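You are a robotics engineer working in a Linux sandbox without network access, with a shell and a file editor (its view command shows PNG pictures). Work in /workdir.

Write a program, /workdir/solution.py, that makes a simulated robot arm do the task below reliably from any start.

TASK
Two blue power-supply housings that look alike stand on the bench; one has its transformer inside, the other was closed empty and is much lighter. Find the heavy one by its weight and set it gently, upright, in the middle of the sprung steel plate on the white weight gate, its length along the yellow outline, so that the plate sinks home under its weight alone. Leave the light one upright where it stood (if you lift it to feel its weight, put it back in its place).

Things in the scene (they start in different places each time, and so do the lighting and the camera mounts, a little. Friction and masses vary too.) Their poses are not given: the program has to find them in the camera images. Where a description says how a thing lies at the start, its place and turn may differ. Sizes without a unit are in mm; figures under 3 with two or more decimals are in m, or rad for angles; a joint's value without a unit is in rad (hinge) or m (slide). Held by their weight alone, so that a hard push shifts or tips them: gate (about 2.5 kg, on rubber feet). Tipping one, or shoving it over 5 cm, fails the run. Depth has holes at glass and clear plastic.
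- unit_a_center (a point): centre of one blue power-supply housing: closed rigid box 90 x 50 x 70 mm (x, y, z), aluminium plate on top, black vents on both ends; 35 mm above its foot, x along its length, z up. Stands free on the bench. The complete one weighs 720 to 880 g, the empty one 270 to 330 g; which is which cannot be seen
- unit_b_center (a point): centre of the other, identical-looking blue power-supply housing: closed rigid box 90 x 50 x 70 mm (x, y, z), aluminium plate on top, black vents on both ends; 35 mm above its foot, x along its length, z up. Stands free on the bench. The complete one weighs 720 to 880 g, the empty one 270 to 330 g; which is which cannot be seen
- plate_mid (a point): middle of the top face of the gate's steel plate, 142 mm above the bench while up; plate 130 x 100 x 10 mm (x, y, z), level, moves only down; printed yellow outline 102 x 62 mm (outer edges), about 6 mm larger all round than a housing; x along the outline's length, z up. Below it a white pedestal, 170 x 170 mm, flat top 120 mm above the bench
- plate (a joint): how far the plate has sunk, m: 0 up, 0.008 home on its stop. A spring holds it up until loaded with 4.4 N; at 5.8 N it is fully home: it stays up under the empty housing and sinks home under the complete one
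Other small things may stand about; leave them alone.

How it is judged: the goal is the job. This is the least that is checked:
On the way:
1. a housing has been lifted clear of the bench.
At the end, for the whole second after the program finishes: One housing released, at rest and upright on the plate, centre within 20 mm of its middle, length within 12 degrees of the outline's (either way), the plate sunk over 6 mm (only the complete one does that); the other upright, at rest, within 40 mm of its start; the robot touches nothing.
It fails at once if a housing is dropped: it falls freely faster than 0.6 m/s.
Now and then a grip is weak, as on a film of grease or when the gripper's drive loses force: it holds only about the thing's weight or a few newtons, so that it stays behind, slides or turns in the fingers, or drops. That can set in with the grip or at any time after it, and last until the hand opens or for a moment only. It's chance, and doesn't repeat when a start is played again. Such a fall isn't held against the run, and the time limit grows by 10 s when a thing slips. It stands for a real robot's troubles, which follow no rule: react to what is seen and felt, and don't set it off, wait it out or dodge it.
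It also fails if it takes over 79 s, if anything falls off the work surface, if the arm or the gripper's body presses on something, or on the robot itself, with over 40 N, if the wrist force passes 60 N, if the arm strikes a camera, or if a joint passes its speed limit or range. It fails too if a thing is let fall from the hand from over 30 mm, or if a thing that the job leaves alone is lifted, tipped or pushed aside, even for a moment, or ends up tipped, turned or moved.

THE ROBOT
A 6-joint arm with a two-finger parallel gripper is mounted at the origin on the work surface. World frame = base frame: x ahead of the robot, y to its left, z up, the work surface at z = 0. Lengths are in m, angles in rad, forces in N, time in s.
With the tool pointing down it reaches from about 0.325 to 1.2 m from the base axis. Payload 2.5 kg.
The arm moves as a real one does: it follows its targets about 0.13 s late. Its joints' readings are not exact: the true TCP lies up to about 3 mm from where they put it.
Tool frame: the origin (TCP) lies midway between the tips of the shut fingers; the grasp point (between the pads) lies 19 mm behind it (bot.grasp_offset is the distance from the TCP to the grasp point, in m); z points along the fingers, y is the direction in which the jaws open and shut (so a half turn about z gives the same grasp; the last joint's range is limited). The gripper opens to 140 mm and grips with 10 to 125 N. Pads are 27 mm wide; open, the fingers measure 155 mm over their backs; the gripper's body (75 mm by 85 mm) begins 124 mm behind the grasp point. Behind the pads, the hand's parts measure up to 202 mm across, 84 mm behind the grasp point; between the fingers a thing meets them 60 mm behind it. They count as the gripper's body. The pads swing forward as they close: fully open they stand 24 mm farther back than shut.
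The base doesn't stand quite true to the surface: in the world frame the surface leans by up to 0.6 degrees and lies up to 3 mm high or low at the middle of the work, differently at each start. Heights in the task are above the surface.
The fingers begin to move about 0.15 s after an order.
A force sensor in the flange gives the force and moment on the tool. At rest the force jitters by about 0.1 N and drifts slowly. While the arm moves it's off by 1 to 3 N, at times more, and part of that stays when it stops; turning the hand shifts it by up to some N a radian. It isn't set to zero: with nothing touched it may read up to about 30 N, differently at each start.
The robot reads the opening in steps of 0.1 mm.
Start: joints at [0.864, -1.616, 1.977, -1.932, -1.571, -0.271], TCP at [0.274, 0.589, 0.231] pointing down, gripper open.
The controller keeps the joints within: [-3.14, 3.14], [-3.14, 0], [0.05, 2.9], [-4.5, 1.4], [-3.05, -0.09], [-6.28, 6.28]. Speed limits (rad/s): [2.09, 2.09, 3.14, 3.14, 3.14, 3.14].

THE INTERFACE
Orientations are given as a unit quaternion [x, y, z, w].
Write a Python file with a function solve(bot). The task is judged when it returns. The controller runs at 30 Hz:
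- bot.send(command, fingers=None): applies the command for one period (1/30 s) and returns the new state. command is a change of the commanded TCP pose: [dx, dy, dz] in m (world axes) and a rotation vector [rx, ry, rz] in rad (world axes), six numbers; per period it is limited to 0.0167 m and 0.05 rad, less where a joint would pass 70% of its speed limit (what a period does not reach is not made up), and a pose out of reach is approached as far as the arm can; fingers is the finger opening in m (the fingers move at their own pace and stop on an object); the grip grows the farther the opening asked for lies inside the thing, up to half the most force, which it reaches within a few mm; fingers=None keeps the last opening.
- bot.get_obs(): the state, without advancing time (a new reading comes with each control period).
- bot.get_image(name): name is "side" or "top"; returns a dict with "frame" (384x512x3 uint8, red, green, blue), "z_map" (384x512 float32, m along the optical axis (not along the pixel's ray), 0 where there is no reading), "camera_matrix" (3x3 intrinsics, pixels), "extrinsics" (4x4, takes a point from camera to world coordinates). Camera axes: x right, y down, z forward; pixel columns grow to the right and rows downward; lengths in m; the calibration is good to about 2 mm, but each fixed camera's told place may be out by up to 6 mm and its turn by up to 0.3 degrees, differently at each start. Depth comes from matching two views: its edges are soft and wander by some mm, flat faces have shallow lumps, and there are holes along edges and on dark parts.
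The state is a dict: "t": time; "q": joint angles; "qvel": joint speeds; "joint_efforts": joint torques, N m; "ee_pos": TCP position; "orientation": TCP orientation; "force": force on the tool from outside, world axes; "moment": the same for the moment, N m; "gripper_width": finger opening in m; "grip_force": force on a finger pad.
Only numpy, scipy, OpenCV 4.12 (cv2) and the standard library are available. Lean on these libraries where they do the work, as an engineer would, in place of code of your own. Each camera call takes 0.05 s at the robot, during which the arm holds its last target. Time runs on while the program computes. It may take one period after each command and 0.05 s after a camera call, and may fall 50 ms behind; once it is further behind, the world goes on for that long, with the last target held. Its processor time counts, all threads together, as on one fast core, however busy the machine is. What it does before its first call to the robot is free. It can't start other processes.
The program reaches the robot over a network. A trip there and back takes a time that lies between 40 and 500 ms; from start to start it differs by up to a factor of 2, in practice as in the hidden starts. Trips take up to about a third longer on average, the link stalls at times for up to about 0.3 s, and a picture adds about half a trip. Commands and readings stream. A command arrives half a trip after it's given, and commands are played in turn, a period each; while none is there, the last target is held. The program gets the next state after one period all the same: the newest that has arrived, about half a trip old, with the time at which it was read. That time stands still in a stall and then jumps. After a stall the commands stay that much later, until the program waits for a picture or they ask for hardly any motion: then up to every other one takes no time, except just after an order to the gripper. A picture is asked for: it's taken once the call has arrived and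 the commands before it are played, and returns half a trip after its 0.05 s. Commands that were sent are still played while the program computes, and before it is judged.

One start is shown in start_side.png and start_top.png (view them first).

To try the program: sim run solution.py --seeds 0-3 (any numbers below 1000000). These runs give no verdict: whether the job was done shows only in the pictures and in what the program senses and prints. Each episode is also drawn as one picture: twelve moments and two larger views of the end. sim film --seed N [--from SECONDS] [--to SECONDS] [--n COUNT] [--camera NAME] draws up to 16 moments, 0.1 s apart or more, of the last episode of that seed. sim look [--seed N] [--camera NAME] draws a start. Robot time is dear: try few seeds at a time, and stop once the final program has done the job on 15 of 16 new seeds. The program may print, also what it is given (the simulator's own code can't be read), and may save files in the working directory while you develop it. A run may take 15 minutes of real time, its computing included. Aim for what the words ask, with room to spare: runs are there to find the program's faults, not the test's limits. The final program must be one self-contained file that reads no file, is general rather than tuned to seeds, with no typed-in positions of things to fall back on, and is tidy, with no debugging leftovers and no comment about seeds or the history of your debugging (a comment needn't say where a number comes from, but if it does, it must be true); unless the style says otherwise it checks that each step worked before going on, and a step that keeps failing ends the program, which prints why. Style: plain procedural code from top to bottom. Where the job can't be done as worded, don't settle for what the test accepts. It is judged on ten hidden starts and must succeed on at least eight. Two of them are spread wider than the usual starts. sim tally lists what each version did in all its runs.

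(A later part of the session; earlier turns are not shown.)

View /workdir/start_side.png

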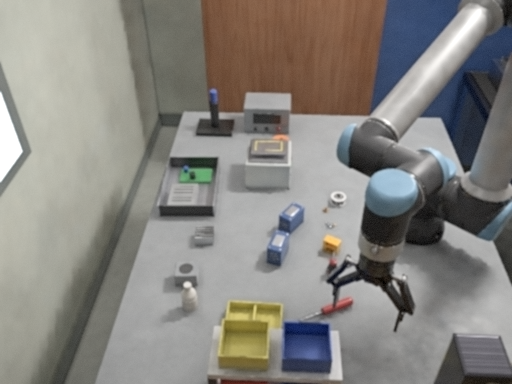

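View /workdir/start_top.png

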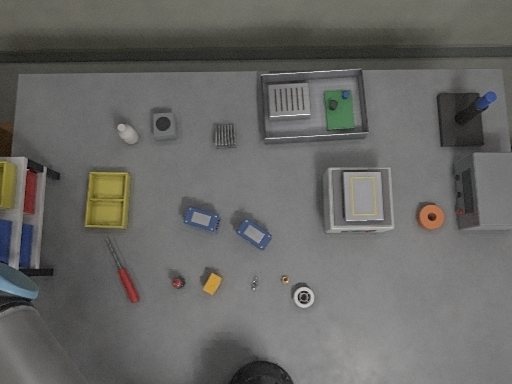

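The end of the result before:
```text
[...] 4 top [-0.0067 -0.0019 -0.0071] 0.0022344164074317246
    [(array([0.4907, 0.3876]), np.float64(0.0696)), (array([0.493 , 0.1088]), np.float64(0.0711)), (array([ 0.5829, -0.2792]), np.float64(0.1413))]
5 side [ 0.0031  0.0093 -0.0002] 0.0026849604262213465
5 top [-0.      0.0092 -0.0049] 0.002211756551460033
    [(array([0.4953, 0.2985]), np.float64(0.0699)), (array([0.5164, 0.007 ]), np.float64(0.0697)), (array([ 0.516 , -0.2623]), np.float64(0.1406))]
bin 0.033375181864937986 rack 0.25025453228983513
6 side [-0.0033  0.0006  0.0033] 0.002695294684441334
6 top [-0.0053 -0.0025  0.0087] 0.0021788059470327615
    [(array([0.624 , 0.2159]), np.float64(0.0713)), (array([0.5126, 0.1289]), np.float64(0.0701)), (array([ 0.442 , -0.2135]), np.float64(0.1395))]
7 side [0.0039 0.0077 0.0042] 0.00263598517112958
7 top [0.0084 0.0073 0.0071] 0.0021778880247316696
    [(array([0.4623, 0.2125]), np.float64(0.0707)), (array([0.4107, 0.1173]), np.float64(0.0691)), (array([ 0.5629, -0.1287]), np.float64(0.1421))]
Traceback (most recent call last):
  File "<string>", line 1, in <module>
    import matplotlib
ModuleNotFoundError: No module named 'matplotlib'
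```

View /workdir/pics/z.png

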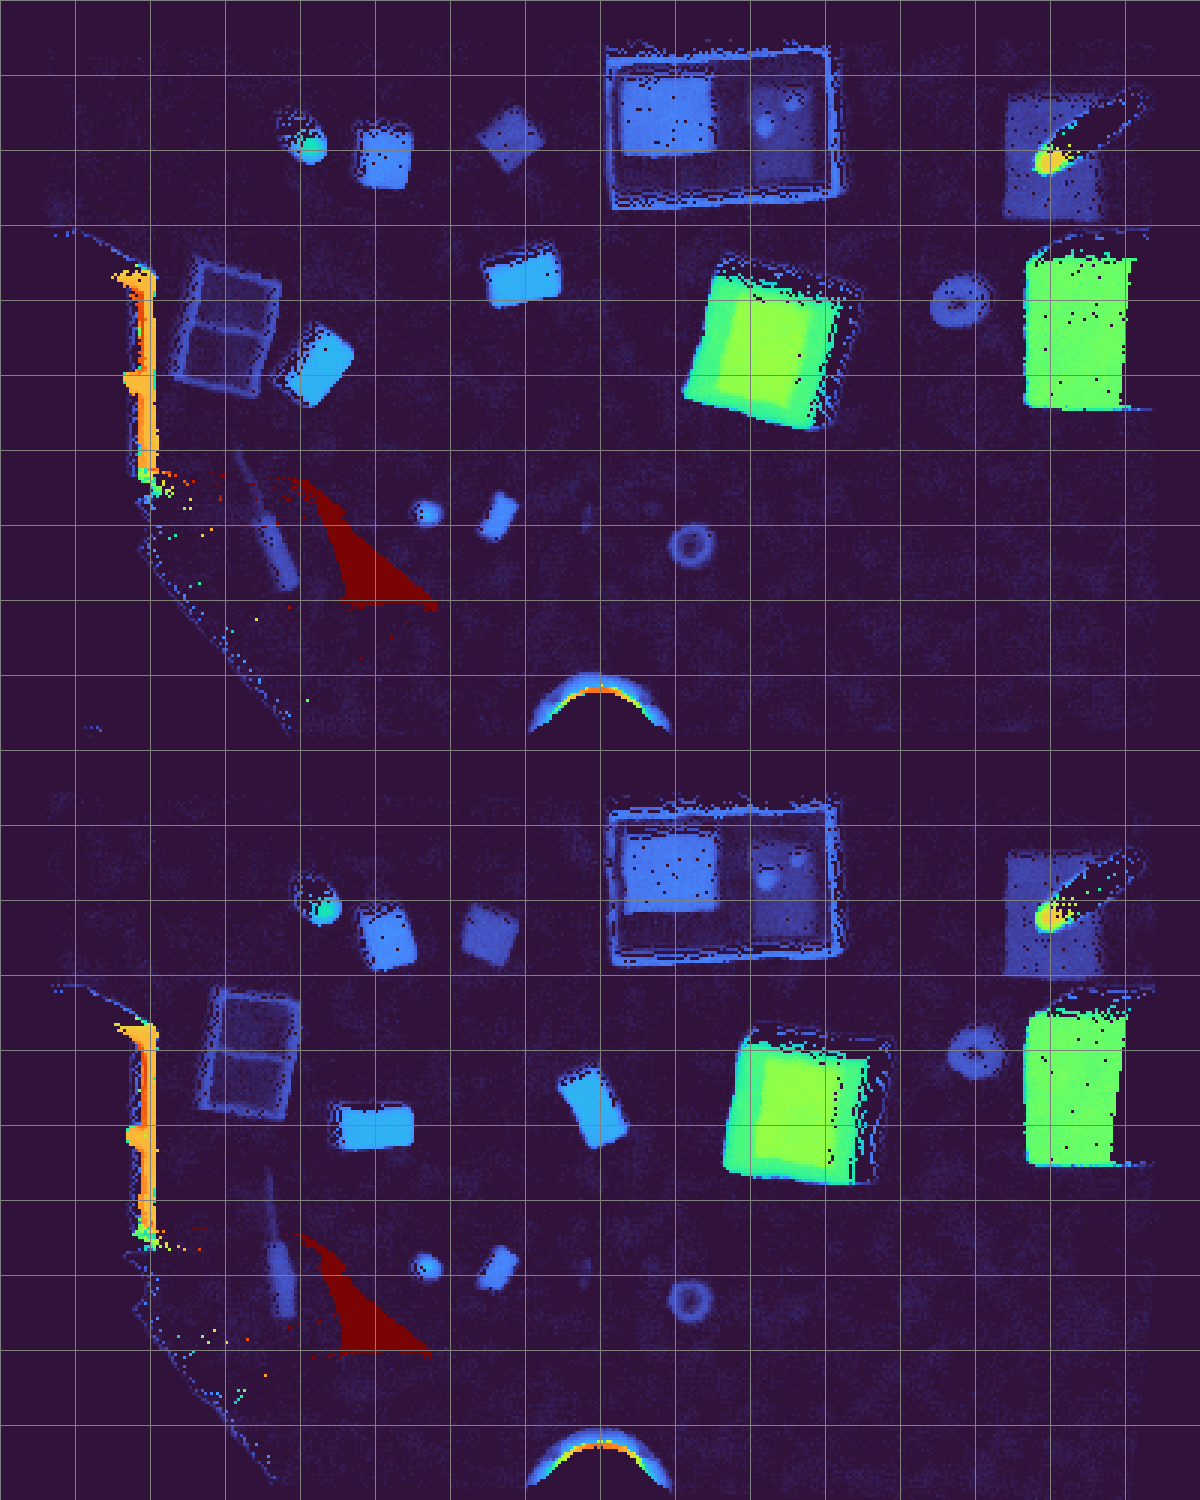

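```bash
cd /workdir; cat > per.py <<'E'
import numpy as np, cv2
from scipy import ndimage, optimize
from scipy.spatial.transform import Rotation

def take_view(images):
    K,T=images[0]['camera_matrix'],images[0]['extrinsics']
    rgb=np.mean([i['frame'] for i in images],0,dtype=np.float32)
    zs=np.array([i['z_map'] for i in images])
    z=np.median(zs,0)
    v,u=np.mgrid[:z.shape[0],:z.shape[1]]
    xyz=np.stack([(u-K[0,2])/K[0,0]*z,(v-K[1,2])/K[1,1]*z,z],-1)@T[:3,:3].T+T[:3,3]
    Q=xyz[::3,::3][(z[::3,::3]>0)&(abs(xyz[::3,::3,2])<.03)]
    A=np.c_[Q[:,:2],np.ones(len(Q))];w=np.ones(len(Q),bool)
    for t in (.012,.006,.006):
        c=np.linalg.lstsq(A[w],Q[w,2],rcond=None)[0];w=abs(A@c-Q[:,2])<t
    h=np.where(z>0,xyz[...,2]-xyz[...,:2]@c[:2]-c[2],np.nan)
    return dict(K=K,T=T,rgb=rgb,xyz=xyz,h=h,plane=c)
def rot(a): return np.array([[np.cos(a),-np.sin(a)],[np.sin(a),np.cos(a)]])
def sample(view,ch,xy,h):
    P=np.c_[xy,xy@view['plane'][:2]+view['plane'][2]+h]
    p=(P-view['T'][:3,3])@view['T'][:3,:3]@view['K'].T
    return ndimage.map_coordinates(ch,[p[:,1]/p[:,2],p[:,0]/p[:,2]],order=1,mode='nearest')
def grid(hx,hy,s=.002):
    return np.stack(np.meshgrid(np.arange(-hx,hx+s/2,s),np.arange(-hy,hy+s/2,s)),-1).reshape(-1,2)
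def soft(g,hx,hy):
    return np.prod(np.clip((np.array([hx,hy])-abs(g))/.005+.5,0,1),1)
def fit(view,ch,h,g,tpl,guess):
    tpl=(tpl-tpl.mean())/tpl.std()
    def cost(p):
        s=sample(view,ch,p[:2]+g@rot(p[2]).T,h)
        return -np.mean(s*tpl)/(s.std()+1e-9)
    r=optimize.minimize(cost,guess,method='Nelder-Mead',options=dict(initial_simplex=np.vstack([guess,guess+np.diag([.003,.003,.08])]),xatol=5e-4,fatol=1e-4))
    return r.x,-r.fun
def rect(xy):
    c,(a,b),ang=cv2.minAreaRect(xy.astype(np.float32))
    return np.array([*c,np.radians(ang+(90 if b>a else 0))]),max(a,b),min(a,b)
def blueness(view):
    r,g,b=np.moveaxis(view['rgb'],-1,0); return (b-r)/(b+r+20)
def housings(view):
    bl=blueness(view);blue=bl>.1
    lab,n=ndimage.label(~blue&(abs(view['h']-.07)<.012))
    out=[];g=grid(.034,.022)
    for k in np.flatnonzero(np.bincount(lab.ravel())>80)[1:]:
        p,a,b=rect(view['xyz'][lab==k][:,:2])
        if not(.035<a<.065 and .018<b<.042):continue
        p2,sc=fit(view,-bl,.07,g,soft(g,.025,.015),p)
        out.append((p2,sc,a,b,p2-p))
    return out
def plate(view):
    m=ndimage.binary_opening(ndimage.binary_closing(abs(view['h']-.14)<.011),iterations=2)
    lab,n=ndimage.label(m);out=[]
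    r,gr,b=np.moveaxis(view['rgb'],-1,0);ye=((r+gr)/2-b)
    g=grid(.058,.038)
    for k in range(1,n+1):
        mm=(lab==k)&(abs(view['h']-.14)<.011)
        if mm.sum()<500:continue
        p,a,b=rect(view['xyz'][mm][:,:2])
        p2,sc=fit(view,ye,.142,g,soft(g,.051,.031)-soft(g,.047,.027),p)
        out.append((p2,sc,a,b,p2-p))
    return out
E
cat > t1.py <<'E'
from per import *
import pickle,time
np.set_printoptions(precision=4,suppress=True)
acc=[];acp=[]
for k in range(8):
    d=pickle.load(open(f'data/cap_{k}.pkl','rb'));t=time.time()
    v=take_view(d['top']);H=housings(v);P=plate(v);print(k,time.time()-t)
    for x in H+P:print('  ',x[0],np.array(x[1:4]),x[4])
    for x in H:
        g=grid(.06,.04,.0005);acc.append(np.stack([sample(v,v['rgb'][...,c],x[0][:2]+g@rot(x[0][2]).T,.07).reshape(161,241) for c in(2,1,0)],-1))
    x=max(P,key=lambda x:x[1]);g=grid(.09,.06,.00075);acp.append(np.stack([sample(v,v['rgb'][...,c],x[0][:2]+g@rot(x[0][2]).T,.142).reshape(161,241) for c in(2,1,0)],-1))
cv2.imwrite('pics/a.png',cv2.resize(np.hstack([np.mean(acc,0),np.mean(acp,0)]),None,fx=3,fy=3))
E
python t1.py
```

View /workdir/pics/a.png

```text
0 0.05856633186340332
   [0.8041 0.3895 2.142 ] [0.5882 0.039  0.0314] [0.0036 0.0037 0.3515]
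   [0.625  0.1027 1.8148] [0.9607 0.0518 0.0302] [-0.0007 -0.0001 -0.0193]
   [ 0.5591 -0.6374  3.0703] [0.0789 0.1952 0.1279] [ 0.0059 -0.0007 -0.0573]
   [ 0.5325 -0.2176  2.8975] [0.7643 0.1379 0.1055] [-0.0014  0.003   0.0181]
1 0.05330204963684082
   [0.5036 0.1462 0.6437] [0.9538 0.0481 0.0289] [0.0002 0.0003 0.0031]
   [ 0.4275 -0.0035  0.771 ] [0.951  0.0471 0.0297] [ 0.     -0.0008  0.0025]
   [ 0.5537 -0.6179  3.137 ] [0.1005 0.1916 0.1209] [0.0064 0.0027 0.0134]
   [ 0.542  -0.2497  0.2704] [0.7674 0.1341 0.109 ] [-0.0014  0.0024  0.0167]
2 0.05720210075378418
   [0.775  0.3963 0.1326] [0.8017 0.0428 0.0351] [-0.0088 -0.0012 -0.3968]
   [0.6058 0.3354 0.4389] [0.9528 0.0542 0.037 ] [ 0.     -0.0021 -0.0708]
   [0.4971 0.1291 2.8343] [0.9454 0.0481 0.0312] [-0.0004 -0.0009 -0.0211]
   [ 0.5813 -0.6117  3.1517] [-0.0087  0.1248  0.0804] [0.0023 0.0016 0.0599]
   [ 0.4597 -0.2142  0.0492] [0.7751 0.1352 0.1089] [-0.0011  0.0025 -0.0289]
3 0.0758216381072998
   [0.7304 0.3358 3.8627] [0.794  0.0363 0.0301] [-0.0127 -0.0052  1.4399]
   [0.4934 0.1156 0.2066] [0.9623 0.0498 0.0327] [-0.0003 -0.0004 -0.003 ]
   [0.4826 0.2811 2.6337] [0.9637 0.0499 0.0309] [-0.0002  0.     -0.0163]
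   [ 0.585  -0.3087  2.8472] [0.7769 0.1386 0.1082] [-0.0012  0.0027 -0.0016]
   [ 0.5328 -0.6089  3.2952] [0.0811 0.1909 0.1083] [-0.0196  0.0145  0.2004]
4 0.0579988956451416
   [0.7386 0.3723 2.7045] [0.7341 0.0392 0.0336] [-0.0002  0.0078  0.1733]
   [0.4943 0.3905 2.3528] [0.9501 0.0497 0.0329] [-0.0007 -0.0001 -0.0392]
   [0.4941 0.1103 0.361 ] [0.9634 0.0499 0.0305] [-0.0002 -0.      0.0192]
   [ 0.5819 -0.2791  2.8851] [0.7661 0.1369 0.1054] [-0.0023  0.0038 -0.0108]
   [ 0.5514 -0.6263  3.0704] [0.0372 0.1895 0.0937] [ 0.0088 -0.0071  0.0144]
5 0.06060028076171875
   [0.788  0.3711 2.3828] [0.5557 0.0378 0.0374] [0.0012 0.0037 0.7901]
   [0.5205 0.0092 0.4764] [0.9528 0.0466 0.0301] [ 0.0005 -0.0009  0.0211]
   [0.4951 0.2983 1.6067] [0.9666 0.0483 0.0285] [-0.0001 -0.0011  0.0547]
   [ 0.5415 -0.6352  3.1215] [0.0219 0.1889 0.1193] [-0.0035 -0.0042 -0.0022]
   [ 0.5157 -0.2618  3.0076] [0.7698 0.1344 0.109 ] [-0.0012  0.0043  0.0234]
6 0.05369400978088379
   [0.7616 0.4052 2.2032] [0.5033 0.0365 0.0307] [0.0065 0.0026 0.0384]
   [0.6266 0.2125 2.1422] [0.952  0.0517 0.0332] [-0.0003 -0.0002 -0.0287]
   [0.513  0.1311 2.751 ] [0.956  0.0505 0.0329] [-0.0007 -0.001   0.0062]
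   [ 0.5544 -0.6218  3.0444] [0.0733 0.1861 0.1059] [ 0.0047 -0.0004 -0.0279]
   [ 0.4347 -0.2143  3.0725] [0.7795 0.1336 0.1063] [-0.0004  0.0023  0.0113]
7 0.049713850021362305
   [0.4664 0.2132 2.6277] [0.9619 0.0495 0.0298] [-0.0003 -0.0002 -0.0128]
   [0.4115 0.1205 1.8171] [0.9571 0.0494 0.0303] [-0.0007 -0.0001 -0.0205]
   [ 0.5624 -0.1279  2.9796] [0.7747 0.1376 0.1051] [ 0.      0.0011 -0.003 ]
   [ 0.5684 -0.6072  0.0254] [-0.0713  0.1438  0.0787] [-0.0004  0.0021  0.0049]
[ WARN:0@0.879] global loadsave.cpp:1063 imwrite_ Unsupported depth image for selected encoder is fallbacked to CV_8U.
```

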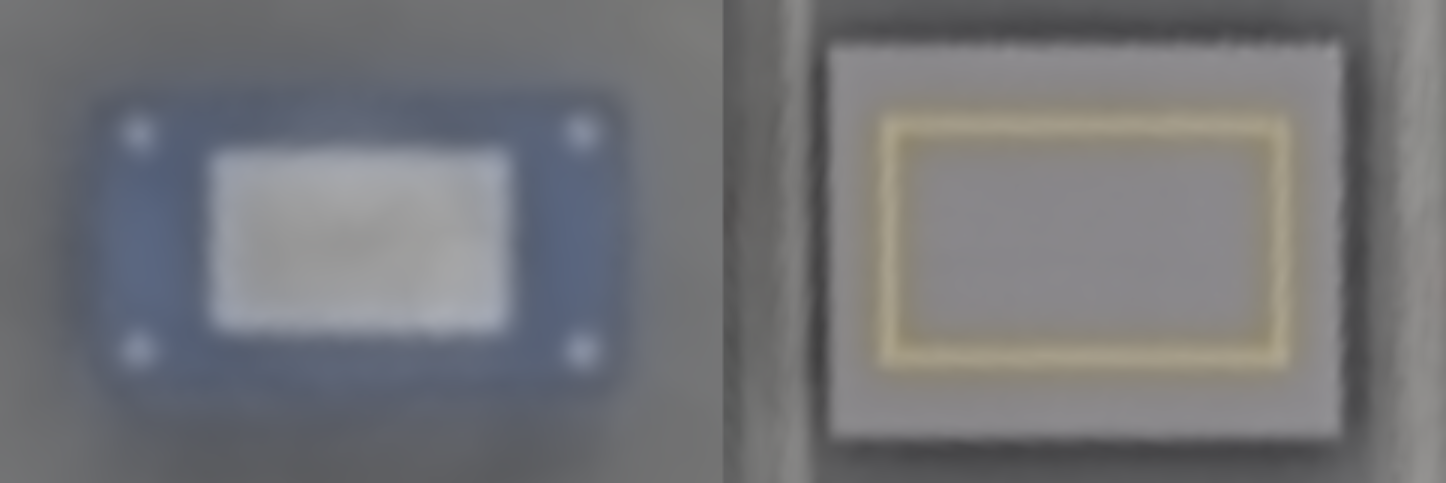

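```bash
cd /workdir; cat per.py > ex.py; cat >> ex.py <<'E'
import pickle,os
def solve(bot):
    log=[];pics={};marks=[]
    o=bot.get_obs();S=dict(p=o['ee_pos'].copy(),R=Rotation.from_quat(o['orientation']))
    def step(p,R,f=None):
        o=bot.send(np.r_[p-S['p'],(R*S['R'].inv()).as_rotvec()],f);S['p']=np.array(p);S['R']=R
        log.append(dict(o,cmd=S['p'].copy()));return o
    def wait(t,f=None):
        for i in range(int(t*30)):o=step(S['p'],S['R'],f)
        return o
    def move(p,R=None,v=.35,f=None,T=0.4):
        R=S['R'] if R is None else R;p0,R0=S['p'],S['R'];p=np.array(p);rv=(R*R0.inv()).as_rotvec()
        n=int(30*max(1.875*np.linalg.norm(p-p0)/v,1.875*np.linalg.norm(rv)/1.3,T))+1
        for i in range(1,n+1):
            s=i/n;s=s**3*(10-15*s+6*s*s);step(p0+s*(p-p0),Rotation.from_rotvec(s*rv)*R0,f)
    def down(yaw):
        c=[Rotation.from_euler('z',yaw+k*np.pi)*Rotation.from_euler('x',np.pi) for k in(0,1)]
        return min(c,key=lambda r:(r*S['R'].inv()).magnitude())
    def snap(n):
        wait(.4);pics[n]=dict(top=[bot.get_image('top') for i in range(2)],side=[bot.get_image('side')],obs=bot.get_obs())
    def mark(n): marks.append((n,len(log)))
    snap('start');v=take_view(pics['start']['top'])
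    H=[h[0] for h in housings(v) if h[1]>.9];P=max(plate(v),key=lambda x:x[1])[0]
    home=S['p'].copy();move([home[0],home[1]-.05,.3])
    Rd=Rotation.from_euler('x',np.pi)
    move([.52,.15,.16],Rotation.from_euler('x',-.7)*Rotation.from_euler('z',np.pi/2)*Rd,f=0.);snap('tilt')
    move([.52,.15,.16],Rotation.from_euler('x',-.7)*Rotation.from_euler('z',0)*Rd,f=0.);snap('tilt2')
    for h in H:
        move([*h[:2],.13],down(h[2]),f=.08);snap('hover%d'%len(pics))
        move([*h[:2],.02],v=.15);mark('at');wait(.8);mark('close');wait(1.,.03);mark('lift')
        f0=np.mean([l['force'][2] for l in log[-40:-30]])
        move([*h[:2],.032],T=.6);mark('up');wait(1.)
        w=f0-np.mean([l['force'][2] for l in log[-10:]]);print('w',w)
        if w>5:break
        mark('lower')
        while S['p'][2]>.015 and log[-1]['force'][2]-f0<1: step(S['p']-[0,0,.006/30],S['R'])
        mark('touch');wait(.5);mark('open');wait(1.,.08);move([*h[:2],.13])
    mark('raise');move([*h[:2],.2]);mark('carry');move([*P[:2],.18],down(P[2]));mark('there');snap('above')
    wait(.4);f1=np.mean([l['force'][2] for l in log[-8:]]);mark('lower')
    while S['p'][2]>.14 and log[-1]['force'][2]-f1<w: step(S['p']-[0,0,.008/30],S['R'])
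    mark('touch');wait(.5);mark('open');wait(1.,.08);move([*P[:2],.3]);move([home[0],home[1]-.05,.3]);snap('end')
    v2=take_view(pics['end']['top']);print(H,P,housings(v2))
    pickle.dump(dict(log=log,pics=pics,marks=marks),open('/workdir/data/ex.pkl','wb'))
E
sim run ex.py --seeds 1
```

```text
seed 1: ran (45.81 s, 0.21 s of it while the program computed)
  peaks (forces smoothed over 0.04 s; joint_speed as a share of its limit): {'wrist_N': 27.84, 'joint_speed': 0.48}
  printed:
    w 4.039324105628311
    w 2.571765596865907
    [array([0.50363708, 0.14622543, 0.64510644]), array([ 0.42748211, -0.00348478,  0.77103349])] [ 0.54199822 -0.24969377  0.27019781] [(array([0.7432461 , 0.33477511, 2.38427927]), np.float64(0.7621177580411804), 0.035457346588373184, 0.02443184144794941, array([-0.01395283, -0.01100452,  0.20552355])), (array([0.49762385, 0.15513275, 0.65279827]), np.float64(0.9520748305940417), 0.048050716519355774, 0.02911277301609516, array([-2.49958995e-04, -1.80023865e-05, -1.61328649e-02])), (array([0.41918911, 0.00391356, 0.77788715]), np.float64(0.9496998896671217), 0.04700079187750816, 0.03152667358517647, array([0.00056397, 0.00026694, 0.00148574]))]
seed 1 drawn, picture: /workdir/pics/film_9_1.png
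1 run
```

View /workdir/pics/film_9_1.png

```bash
cd /workdir; cat > l.py <<'E'
import pickle,numpy as np,cv2
np.set_printoptions(precision=2,suppress=True,linewidth=200)
d=pickle.load(open('data/ex.pkl','rb'));L=d['log'];M=dict((i,n) for n,i in d['marks']);print(d['marks'])
a=d['marks'][0][1]-20
for i in range(a,d['marks'][14][1],1):
    l=L[i]
    if i in M:print(M[i])
    if i%3==0:print(i,round(l['t'],2),round(l['cmd'][2]*1e3,1),l['ee_pos']*1e3,l['force'],l['moment'],round(l['gripper_width']*1e3,1),round(l['grip_force'],1))
P=d['pics'];print(list(P))
ks=['tilt','tilt2','hover3','above']
cv2.imwrite('pics/a.png',np.vstack([np.hstack([cv2.resize(P[k][c][0]['frame'][60:320,100:420,::-1],None,fx=1.5,fy=1.5,interpolation=cv2.INTER_CUBIC) for k in ks]) for c in('top','side')]))
E
python l.py
```

View /workdir/pics/a.png

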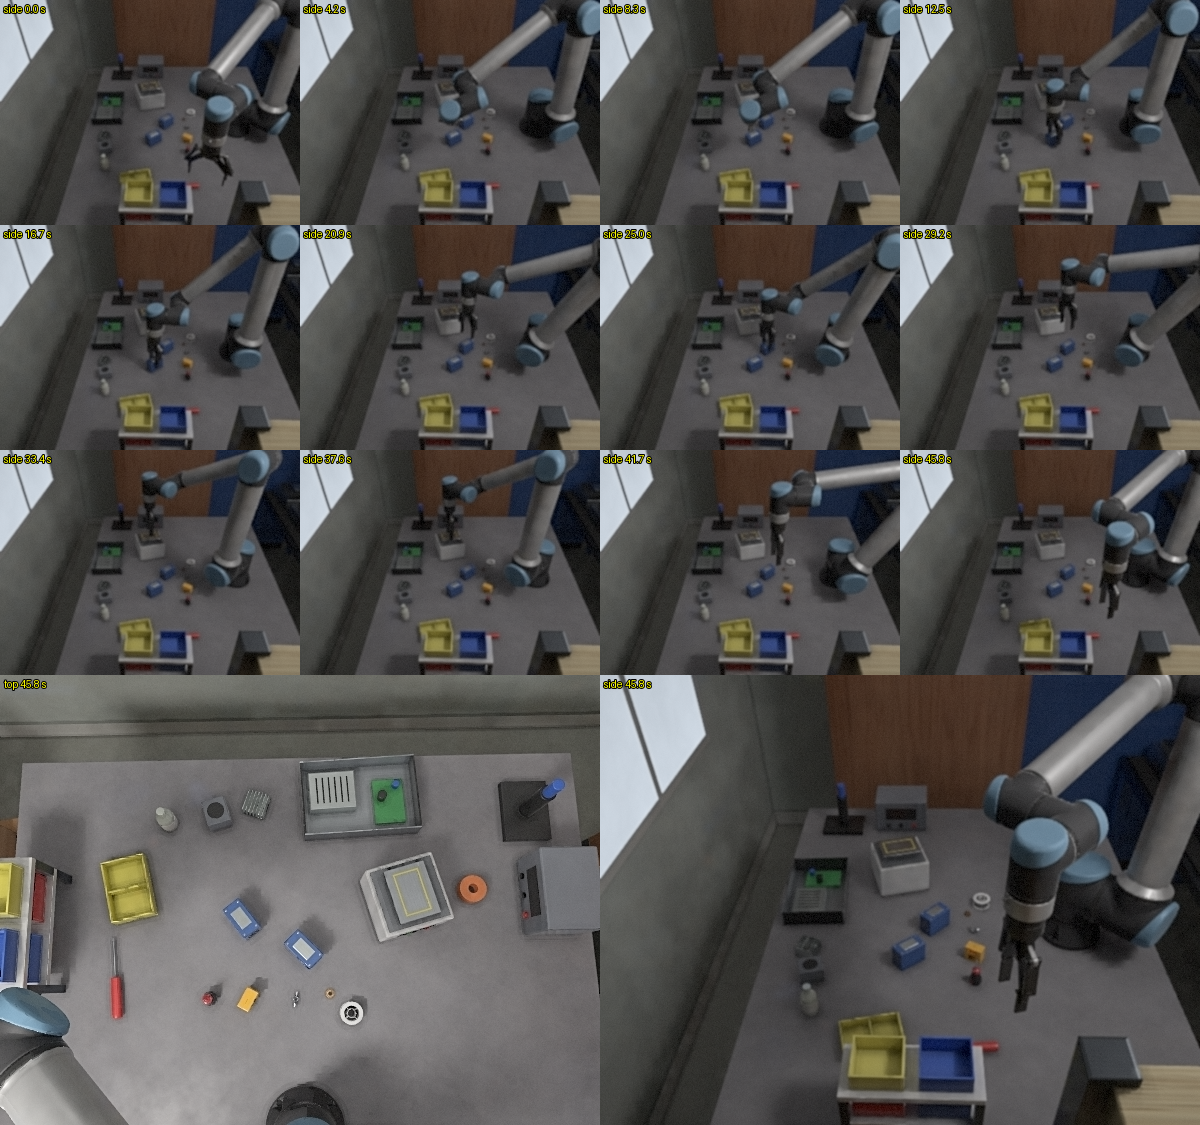

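```text
[('at', 291), ('close', 315), ('lift', 345), ('up', 364), ('lower', 394), ('touch', 460), ('open', 475), ('at', 604), ('close', 628), ('lift', 658), ('up', 677), ('lower', 707), ('touch', 714), ('open', 729), ('raise', 775), ('carry', 788), ('there', 832), ('lower', 856), ('touch', 1007), ('open', 1022)]
273 11.18 55.8 [503.87 146.22  85.69] [-0.92 -7.5  -2.51] [-0.04  0.06 -0.1 ] 80.0 0.0
276 11.27 43.1 [503.85 146.21  73.77] [-0.51 -7.65 -2.96] [-0.04  0.05 -0.13] 80.0 0.0
279 11.38 32.8 [503.79 146.21  58.46] [-0.31 -7.39 -2.75] [-0.06  0.05 -0.12] 80.0 0.0
282 11.47 25.6 [503.68 146.21  45.66] [-0.48 -8.09 -3.69] [-0.04  0.05 -0.12] 80.0 0.0
285 11.57 21.5 [503.64 146.2   35.15] [-0.87 -7.84 -3.45] [-0.04  0.06 -0.1 ] 80.0 0.0
288 11.68 20.1 [503.53 146.2   26.97] [-1.08 -8.2  -3.62] [-0.05  0.06 -0.12] 80.0 0.0
at
291 11.78 20.0 [503.48 146.24  22.59] [-0.69 -7.78 -3.57] [-0.04  0.05 -0.11] 80.0 0.0
294 11.88 20.0 [503.49 146.21  20.66] [-0.82 -7.71 -3.04] [-0.05  0.04 -0.11] 80.0 0.0
297 11.97 20.0 [503.6  146.21  20.19] [-0.83 -7.96 -2.92] [-0.03  0.04 -0.1 ] 80.0 0.0
300 12.08 20.0 [503.63 146.21  20.04] [-0.59 -8.09 -2.87] [-0.06  0.03 -0.11] 80.0 0.0
303 12.18 20.0 [503.63 146.23  20.01] [-0.68 -7.98 -2.94] [-0.05  0.03 -0.12] 80.0 0.0
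306 12.28 20.0 [503.64 146.22  20.02] [-0.54 -7.9  -2.85] [-0.06  0.05 -0.13] 80.0 0.0
309 12.37 20.0 [503.61 146.2   19.99] [-0.72 -7.82 -2.91] [-0.05  0.05 -0.11] 80.0 0.0
312 12.47 20.0 [503.63 146.23  19.99] [-0.68 -7.93 -2.68] [-0.04  0.05 -0.12] 80.0 0.0
close
315 12.57 20.0 [503.64 146.23  20.02] [-0.69 -7.86 -2.64] [-0.03  0.03 -0.13] 80.0 0.0
318 12.68 20.0 [503.64 146.22  20.02] [-0.59 -7.96 -2.81] [-0.03  0.04 -0.12] 80.0 0.0
321 12.78 20.0 [503.63 146.22  20.  ] [-0.75 -7.77 -2.75] [-0.06  0.03 -0.11] 80.0 0.0
324 12.88 20.0 [503.81 146.17  20.13] [-0.16 -8.11 -2.57] [-0.15 -0.03 -0.11] 61.8 0.1
327 12.98 20.0 [504.01 146.21  20.27] [ 0.53 -7.84  2.33] [ 0.04 -0.27 -0.11] 48.9 63.2
330 13.08 20.0 [504.   146.2   20.26] [-0.24 -7.76  1.07] [ 0.03 -0.01 -0.13] 48.9 63.1
333 13.16 20.0 [504.04 146.21  20.3 ] [-0.33 -7.9   0.96] [ 0.05  0.   -0.12] 48.9 63.1
336 13.28 20.0 [504.   146.22  20.27] [-0.13 -7.72  1.06] [ 0.01 -0.   -0.11] 48.9 63.1
339 13.38 20.0 [504.04 146.21  20.31] [-0.18 -7.52  1.09] [ 0.03 -0.01 -0.13] 48.9 63.1
342 13.47 20.0 [504.   146.18  20.27] [-0.33 -7.8   1.08] [ 0.06  0.01 -0.1 ] 48.9 63.1
lift
345 13.58 20.0 [504.   146.22  20.28] [-0.44 -7.89  1.05] [ 0.02  0.   -0.12] 48.9 63.1
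348 13.68 20.8 [504.03 146.21  20.29] [-0.04 -7.73  0.79] [ 0.04 -0.01 -0.11] 48.9 63.1
351 13.78 23.2 [503.89 146.21  20.32] [-0.07 -7.78 -3.44] [-0.02 -0.11 -0.14] 48.9 62.8
354 13.88 26.6 [503.35 146.24  20.88] [-0.68 -7.8  -6.71] [-0.05  0.08 -0.12] 48.9 62.5
357 13.97 29.8 [503.27 146.24  22.58] [-1.05 -7.48 -6.77] [-0.06  0.07 -0.13] 48.9 62.5
360 14.08 31.6 [503.33 146.25  26.12] [-0.52 -7.57 -6.36] [-0.05  0.07 -0.11] 48.9 62.5
363 14.18 32.0 [503.38 146.25  29.07] [-0.01 -7.91 -5.98] [-0.04  0.05 -0.11] 48.9 62.5
up
366 14.28 32.0 [503.42 146.23  30.81] [-0.95 -7.54 -6.29] [-0.06  0.07 -0.13] 48.9 62.5
369 14.38 32.0 [503.42 146.24  31.6 ] [-1.13 -7.84 -6.55] [-0.04  0.05 -0.12] 48.9 62.5
372 14.47 32.0 [503.35 146.25  31.73] [-0.99 -7.61 -6.87] [-0.05  0.08 -0.11] 48.9 62.5
375 14.58 32.0 [503.37 146.23  31.79] [-1.26 -7.66 -6.84] [-0.05  0.05 -0.11] 48.9 62.5
378 14.68 32.0 [503.34 146.21  31.76] [-1.04 -7.64 -6.73] [-0.04  0.04 -0.1 ] 48.9 62.5
381 14.78 32.0 [503.34 146.23  31.77] [-0.99 -7.75 -6.58] [-0.06  0.06 -0.11] 48.9 62.5
384 14.88 32.0 [503.36 146.24  31.8 ] [-0.91 -7.61 -6.82] [-0.02  0.08 -0.1 ] 48.9 62.5
387 14.98 32.0 [503.36 146.22  31.79] [-0.9  -7.43 -6.74] [-0.05  0.06 -0.12] 48.9 62.5
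390 15.07 32.0 [503.35 146.24  31.78] [-0.89 -7.44 -6.8 ] [-0.05  0.06 -0.13] 48.9 62.5
393 15.18 32.0 [503.33 146.24  31.77] [-0.96 -7.6  -6.65] [-0.05  0.06 -0.11] 48.9 62.5
lower
396 15.28 31.4 [503.33 146.26  31.78] [-1.04 -7.88 -6.92] [-0.04  0.06 -0.1 ] 48.9 62.5
399 15.38 30.8 [503.37 146.25  31.66] [-0.71 -7.86 -6.54] [-0.05  0.07 -0.13] 48.9 62.5
402 15.48 30.2 [503.34 146.24  31.18] [-0.85 -7.89 -6.54] [-0.03  0.06 -0.13] 48.9 62.5
405 15.53 29.6 [503.35 146.24  30.91] [-0.85 -7.66 -6.72] [-0.04  0.05 -0.12] 48.9 62.5
408 15.68 29.0 [503.36 146.24  30.13] [-1.02 -7.82 -6.43] [-0.03  0.06 -0.11] 48.9 62.5
411 15.78 28.4 [503.35 146.25  29.61] [-1.15 -7.69 -6.73] [-0.04  0.08 -0.12] 48.9 62.5
414 15.88 27.8 [503.35 146.24  29.09] [-1.15 -7.69 -6.35] [-0.04  0.05 -0.12] 48.9 62.5
417 15.98 27.2 [503.32 146.23  28.47] [-1.08 -7.7  -6.28] [-0.06  0.05 -0.12] 48.9 62.5
420 16.08 26.6 [503.35 146.24  27.89] [-0.97 -7.99 -6.21] [-0.06  0.06 -0.11] 48.9 62.5
423 16.18 26.0 [503.35 146.24  27.3 ] [-1.01 -7.59 -6.11] [-0.02  0.05 -0.13] 48.9 62.5
426 16.28 25.4 [503.36 146.23  26.7 ] [-0.91 -7.74 -6.33] [-0.03  0.06 -0.11] 48.9 62.5
429 16.38 24.8 [503.35 146.23  26.1 ] [-0.75 -7.85 -6.12] [-0.06  0.06 -0.12] 48.9 62.5
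432 16.48 24.2 [503.36 146.23  25.5 ] [-1.02 -8.04 -6.02] [-0.05  0.06 -0.12] 48.9 62.5
435 16.57 23.6 [503.34 146.25  25.  ] [-1.09 -7.73 -6.13] [-0.04  0.03 -0.1 ] 48.9 62.5
438 16.68 23.0 [503.34 146.24  24.35] [-1.13 -7.7  -6.1 ] [-0.03  0.04 -0.1 ] 48.9 62.5
441 16.77 22.4 [503.34 146.23  23.74] [-0.75 -7.87 -6.1 ] [-0.03  0.04 -0.13] 48.9 62.5
444 16.86 21.8 [503.32 146.24  23.22] [-0.86 -7.57 -6.16] [-0.04  0.07 -0.11] 48.9 62.5
447 16.98 21.2 [503.33 146.24  22.48] [-1.01 -7.89 -5.88] [-0.04  0.04 -0.12] 48.9 62.5
450 17.08 20.6 [503.33 146.24  21.88] [-0.91 -7.9  -5.99] [-0.03  0.05 -0.12] 48.9 62.5
453 17.18 20.0 [503.34 146.24  21.3 ] [-1.06 -7.42 -5.99] [-0.03  0.06 -0.11] 48.9 62.5
456 17.27 19.4 [503.35 146.23  20.74] [-1.03 -7.54 -5.73] [-0.05  0.04 -0.13] 48.9 62.5
459 17.38 18.8 [503.58 146.24  20.28] [-1.98 -7.43  2.13] [ 0.14  0.57 -0.09] 48.9 63.3
touch
462 17.48 18.8 [504.19 146.23  20.17] [-3.9  -7.59 13.52] [ 0.28  1.45 -0.09] 48.9 64.1
465 17.57 18.8 [504.75 146.22  20.12] [-5.47 -7.64 21.47] [ 0.38  2.1  -0.08] 49.0 64.7
468 17.68 18.8 [505.07 146.21  20.12] [-6.03 -7.57 23.67] [ 0.39  2.33 -0.07] 49.0 64.9
471 17.77 18.8 [505.1  146.21  20.1 ] [-5.98 -7.67 24.07] [ 0.38  2.35 -0.07] 49.0 64.9
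474 17.88 18.8 [505.14 146.21  20.1 ] [-5.87 -7.55 24.48] [ 0.4   2.38 -0.07] 49.0 64.9
open
477 17.98 18.8 [505.16 146.22  20.12] [-5.96 -7.46 24.28] [ 0.39  2.4  -0.08] 49.0 64.9
480 18.08 18.8 [505.14 146.21  20.1 ] [-5.8  -7.63 24.41] [ 0.39  2.4  -0.08] 49.0 64.9
483 18.18 18.8 [503.99 146.22  19.15] [-1.04 -7.66 -2.87] [-0.04  0.11 -0.11] 65.0 0.0
486 18.28 18.8 [503.69 146.22  18.87] [-0.62 -7.92 -2.55] [-0.04  0.05 -0.11] 79.9 0.0
489 18.38 18.8 [503.63 146.22  18.81] [-0.66 -7.99 -2.61] [-0.06  0.06 -0.13] 80.0 0.0
492 18.48 18.8 [503.65 146.22  18.81] [-0.71 -7.93 -2.83] [-0.05  0.06 -0.12] 80.0 0.0
495 18.56 18.8 [503.64 146.22  18.81] [-0.79 -8.16 -3.04] [-0.04  0.05 -0.11] 80.0 0.0
498 18.68 18.8 [503.63 146.24  18.8 ] [-0.61 -7.82 -2.74] [-0.05  0.06 -0.11] 80.0 0.0
501 18.78 18.8 [503.62 146.23  18.79] [-0.86 -7.97 -2.86] [-0.03  0.05 -0.11] 80.0 0.0
504 18.88 18.8 [503.63 146.22  18.82] [-0.88 -7.99 -2.92] [-0.05  0.05 -0.12] 80.0 0.0
507 18.98 22.7 [503.64 146.23  18.82] [-0.76 -7.99 -2.99] [-0.05  0.07 -0.12] 80.0 0.0
510 19.07 42.1 [503.53 146.21  19.21] [-0.65 -8.2  -3.82] [-0.05  0.06 -0.11] 80.0 0.0
513 19.16 74.4 [503.23 146.2   23.36] [-1.23 -8.16 -5.57] [-0.04  0.07 -0.12] 80.0 0.0
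516 19.27 106.7 [503.2  146.2   43.41] [ 0.11 -7.94 -5.47] [-0.07  0.08 -0.1 ] 80.0 0.0
519 19.38 126.1 [503.88 146.19  72.36] [-0.88 -8.44 -3.44] [-0.05  0.07 -0.12] 80.0 0.0
522 19.48 130.0 [504.56 146.21 103.88] [-1.06 -8.3  -1.74] [-0.05  0.05 -0.1 ] 80.0 0.0
525 19.58 130.0 [504.65 146.19 121.95] [-0.79 -8.03 -1.32] [-0.04  0.06 -0.11] 80.0 0.0
528 19.68 130.0 [504.11 145.94 128.24] [-1.25 -7.53 -2.71] [ 0.01  0.03 -0.11] 80.0 0.0
531 19.77 130.0 [502.34 143.1  129.61] [ 0.37 -7.   -3.33] [ 0.12 -0.02 -0.11] 80.0 0.0
534 19.88 130.0 [497.08 133.07 129.9 ] [ 0.45 -5.79 -3.26] [ 0.17 -0.03 -0.11] 80.0 0.0
537 19.98 130.0 [487.6  113.86 130.15] [-0.49 -6.36 -3.02] [ 0.14 -0.05 -0.12] 80.0 0.0
540 20.08 130.0 [473.17  84.96 130.29] [-1.02 -6.47 -2.99] [ 0.03  0.01 -0.11] 80.0 0.0
543 20.18 130.0 [459.63  58.03 130.34] [-0.69 -7.31 -2.19] [-0.1   0.07 -0.13] 80.0 0.0
546 20.27 130.0 [445.95  31.36 130.28] [-0.6  -7.54 -2.92] [-0.23  0.13 -0.13] 80.0 0.0
549 20.38 130.0 [435.19  10.63 130.24] [ 0.02 -9.29 -2.55] [-0.28  0.15 -0.11] 80.0 0.0
552 20.48 130.0 [429.92   0.86 130.08] [-0.66 -8.46 -3.52] [-0.21  0.13 -0.13] 80.0 0.0
555 20.57 130.0 [428.2   -2.27 130.05] [-0.38 -7.97 -3.18] [-0.12  0.07 -0.11] 80.0 0.0
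558 20.68 130.0 [427.64  -3.26 130.02] [-0.16 -7.7  -2.77] [-0.07  0.06 -0.12] 80.0 0.0
561 20.77 130.0 [427.54  -3.45 130.03] [-0.25 -7.55 -2.81] [-0.06  0.04 -0.09] 80.0 0.0
564 21.38 129.6 [427.47  -3.48 130.01] [-0.18 -7.76 -2.96] [-0.05  0.04 -0.11] 80.0 0.0
567 21.48 127.4 [427.5   -3.49 129.96] [-0.12 -7.39 -2.64] [-0.06  0.06 -0.14] 80.0 0.0
570 21.57 122.4 [427.53  -3.51 129.27] [-0.19 -7.8  -2.55] [-0.04  0.04 -0.11] 80.0 0.0
573 21.68 114.1 [427.59  -3.53 126.45] [-0.27 -7.5  -2.34] [-0.05  0.02 -0.12] 80.0 0.0
576 21.77 102.9 [427.62  -3.56 121.67] [-0.03 -7.63 -2.24] [-0.05  0.05 -0.13] 80.0 0.0
579 21.88 89.5 [427.69  -3.59 113.2 ] [-0.09 -8.07 -2.15] [-0.04  0.05 -0.12] 80.0 0.0
582 21.97 75.0 [427.71  -3.59 103.27] [-0.48 -7.66 -2.75] [-0.06  0.04 -0.08] 80.0 0.0
585 22.07 60.5 [427.73  -3.6   89.18] [ 0.28 -7.53 -2.49] [-0.05  0.03 -0.1 ] 80.0 0.0
588 22.18 47.1 [427.73  -3.59  74.96] [-0.25 -7.16 -3.25] [-0.05  0.04 -0.1 ] 80.0 0.0
591 22.27 35.9 [427.66  -3.55  60.73] [ 0.67 -7.81 -2.65] [-0.05  0.02 -0.11] 80.0 0.0
594 22.37 27.6 [427.56  -3.52  49.17] [-0.55 -7.48 -2.9 ] [-0.05  0.05 -0.11] 80.0 0.0
597 22.48 22.6 [427.49  -3.51  37.4 ] [ 0.3  -7.42 -3.05] [-0.03  0.03 -0.12] 80.0 0.0
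600 22.57 20.4 [427.44  -3.48  29.68] [-0.04 -7.2  -3.34] [-0.04  0.05 -0.1 ] 80.0 0.0
603 22.67 20.0 [427.35  -3.44  24.05] [-0.09 -7.91 -3.26] [-0.04  0.06 -0.1 ] 80.0 0.0
at
606 22.77 20.0 [427.36  -3.45  21.12] [ 0.24 -7.52 -2.9 ] [-0.04  0.04 -0.11] 80.0 0.0
609 22.87 20.0 [427.42  -3.48  20.33] [ 0.03 -7.56 -2.8 ] [-0.03  0.04 -0.13] 80.0 0.0
612 22.97 20.0 [427.46  -3.47  20.08] [-0.21 -7.31 -2.66] [-0.05  0.05 -0.11] 80.0 0.0
615 23.07 20.0 [427.47  -3.48  20.02] [-0.04 -7.07 -2.67] [-0.04  0.03 -0.11] 80.0 0.0
618 23.18 20.0 [427.47  -3.49  20.01] [-0.16 -7.33 -2.65] [-0.05  0.05 -0.1 ] 80.0 0.0
621 23.27 20.0 [427.5   -3.49  20.04] [-0.31 -7.46 -2.56] [-0.05  0.05 -0.1 ] 80.0 0.0
624 23.38 20.0 [427.44  -3.48  19.99] [-0.2  -7.49 -2.45] [-0.04  0.03 -0.11] 80.0 0.0
627 23.47 20.0 [427.51  -3.5   20.03] [-0.24 -7.35 -2.35] [-0.06  0.05 -0.11] 80.0 0.0
close
630 23.57 20.0 [427.47  -3.47  20.01] [-0.32 -7.33 -2.68] [-0.06  0.03 -0.11] 80.0 0.0
633 23.68 20.0 [427.47  -3.48  20.  ] [-0.37 -7.45 -2.51] [-0.03  0.04 -0.12] 80.0 0.0
636 23.77 20.0 [427.84  -3.7   20.25] [ 3.67 -8.62  0.72] [-0.25 -0.6  -0.09] 68.1 0.0
639 23.87 20.0 [427.91  -3.68  20.38] [ 5.75 -8.52 -1.65] [-0.46 -1.51 -0.09] 49.0 62.2
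642 23.97 20.0 [428.02  -3.73  20.44] [ 0.15 -7.22  4.28] [ 0.12  0.19 -0.11] 49.0 62.8
645 24.07 20.0 [427.99  -3.71  20.4 ] [ 0.26 -7.69  2.46] [ 0.11  0.04 -0.15] 49.0 64.0
648 24.18 20.0 [427.84  -3.62  20.28] [ 1.33 -7.88 -0.69] [-0.05 -0.35 -0.14] 49.7 21.5
651 24.27 20.0 [427.8   -3.61  20.23] [ 1.15 -7.97 -1.11] [-0.06 -0.36 -0.14] 49.7 20.5
654 24.38 20.0 [427.8   -3.63  20.23] [ 1.44 -7.89 -0.98] [-0.07 -0.37 -0.15] 49.7 20.5
657 24.48 20.0 [427.82  -3.62  20.25] [ 1.3  -8.09 -1.08] [-0.07 -0.37 -0.13] 49.7 20.5
lift
660 24.57 20.4 [427.81  -3.61  20.23] [ 1.21 -7.94 -1.02] [-0.08 -0.36 -0.12] 49.7 20.5
663 24.68 22.2 [427.79  -3.63  20.27] [ 1.19 -7.94 -2.72] [-0.11 -0.33 -0.11] 49.7 20.4
666 24.77 25.4 [427.46  -3.49  20.62] [ 0.84 -8.17 -5.01] [-0.2  -0.15 -0.1 ] 49.7 20.1
669 24.87 28.8 [427.38  -3.47  22.16] [ 0.52 -8.4  -4.89] [-0.24 -0.12 -0.1 ] 49.7 19.2
672 24.97 31.2 [427.37  -3.46  24.95] [ 0.42 -8.17 -5.32] [-0.16 -0.05 -0.11] 49.7 17.7
675 25.07 32.0 [427.4   -3.47  28.31] [ 0.34 -7.83 -4.41] [-0.02  0.05 -0.11] 49.7 16.0
up
678 25.17 32.0 [427.43  -3.46  30.43] [ 0.13 -7.83 -4.46] [-0.05  0.05 -0.11] 49.6 19.2
681 25.27 32.0 [427.41  -3.47  31.58] [ 0.14 -7.79 -4.64] [-0.07  0.02 -0.11] 49.4 20.5
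684 25.38 32.0 [427.43  -3.46  31.86] [ 0.31 -7.91 -5.25] [-0.15 -0.09 -0.11] 49.4 20.5
687 25.48 32.0 [427.41  -3.48  31.92] [ 0.62 -7.76 -5.05] [-0.16 -0.13 -0.13] 49.4 20.5
690 25.57 32.0 [427.42  -3.47  31.93] [ 0.48 -7.98 -5.13] [-0.15 -0.14 -0.11] 49.4 20.5
693 25.68 32.0 [427.43  -3.48  31.96] [ 0.58 -7.99 -5.27] [-0.16 -0.13 -0.11] 49.4 20.5
696 25.77 32.0 [427.42  -3.48  31.95] [ 0.63 -8.02 -5.  ] [-0.18 -0.12 -0.11] 49.4 20.5
699 25.88 32.0 [427.43  -3.49  31.95] [ 0.67 -7.76 -5.09] [-0.17 -0.11 -0.09] 49.4 20.5
702 25.98 32.0 [427.44  -3.49  31.96] [ 0.6  -7.83 -5.45] [-0.18 -0.15 -0.11] 49.4 20.5
705 26.07 32.0 [427.42  -3.48  31.96] [ 0.67 -8.01 -5.04] [-0.16 -0.15 -0.11] 49.4 20.5
lower
708 26.18 31.6 [427.43  -3.46  31.96] [ 0.6  -7.94 -5.14] [-0.18 -0.13 -0.12] 49.4 20.5
711 26.26 31.0 [427.42  -3.48  31.93] [ 0.1  -7.78 -3.32] [-0.09  0.13 -0.11] 49.4 20.6
touch
714 26.37 30.6 [427.54  -3.51  31.68] [-0.47 -7.29 -1.16] [ 0.15  0.33 -0.12] 49.4 20.5
717 26.48 30.6 [427.58  -3.52  31.15] [-0.31 -7.17 -1.17] [ 0.16  0.25 -0.11] 49.4 20.8
720 26.57 30.6 [427.57  -3.49  30.81] [-0.31 -7.63 -1.14] [ 0.16  0.26 -0.12] 49.4 21.1
723 26.67 30.6 [427.57  -3.51  30.73] [-0.31 -7.61 -0.83] [ 0.17  0.27 -0.11] 49.4 21.1
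726 26.77 30.6 [427.56  -3.51  30.7 ] [-0.46 -7.59 -1.06] [ 0.15  0.29 -0.1 ] 49.4 21.1
open
729 26.8 30.6 [427.57  -3.52  30.69] [-0.57 -7.7  -0.88] [ 0.18  0.3  -0.12] 49.4 21.1
732 26.98 30.6 [427.57  -3.5   30.69] [-0.4  -7.52 -0.99] [ 0.18  0.29 -0.11] 49.4 21.1
735 27.07 30.6 [427.57  -3.5   30.69] [-0.3  -7.33 -1.04] [ 0.17  0.27 -0.11] 49.4 21.1
738 27.18 30.6 [427.57  -3.53  30.7 ] [-1.35 -5.7  -3.35] [ 0.45  0.43 -0.11] 50.4 0.8
741 27.27 30.6 [427.47  -3.48  30.6 ] [-0.23 -7.62 -3.24] [-0.05  0.04 -0.12] 71.9 0.0
744 27.37 30.6 [427.48  -3.49  30.61] [-0.14 -7.65 -3.26] [-0.06  0.04 -0.1 ] 80.0 0.0
747 27.48 30.6 [427.49  -3.49  30.62] [-0.08 -7.4  -3.05] [-0.06  0.05 -0.12] 80.0 0.0
750 27.57 30.6 [427.47  -3.48  30.6 ] [-0.03 -7.58 -3.3 ] [-0.06  0.04 -0.12] 80.0 0.0
753 27.68 30.6 [427.49  -3.5   30.61] [-0.04 -7.75 -3.39] [-0.07  0.06 -0.09] 80.0 0.0
756 27.77 30.6 [427.46  -3.48  30.59] [-0.28 -7.53 -3.21] [-0.04  0.05 -0.11] 80.0 0.0
759 27.87 30.8 [427.49  -3.49  30.62] [-0.29 -7.55 -3.45] [-0.06  0.05 -0.1 ] 80.0 0.0
762 27.98 40.9 [427.48  -3.49  30.64] [-0.17 -7.62 -3.46] [-0.06  0.04 -0.12] 80.0 0.0
765 28.07 68.8 [427.21  -3.4   32.65] [ 0.04 -7.72 -4.97] [-0.06  0.04 -0.1 ] 80.0 0.0
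768 28.18 102.6 [427.03  -3.32  45.77] [-0.5  -7.32 -5.82] [-0.05  0.07 -0.12] 80.0 0.0
771 28.27 125.2 [427.51  -3.54  71.06] [-0.35 -8.8  -4.49] [-0.07  0.06 -0.11] 80.0 0.0
774 28.35 130.0 [428.12  -3.77  93.59] [ 0.55 -7.91 -2.55] [-0.05  0.05 -0.12] 80.0 0.0
['start', 'tilt', 'tilt2', 'hover3', 'hover4', 'above', 'end']
```

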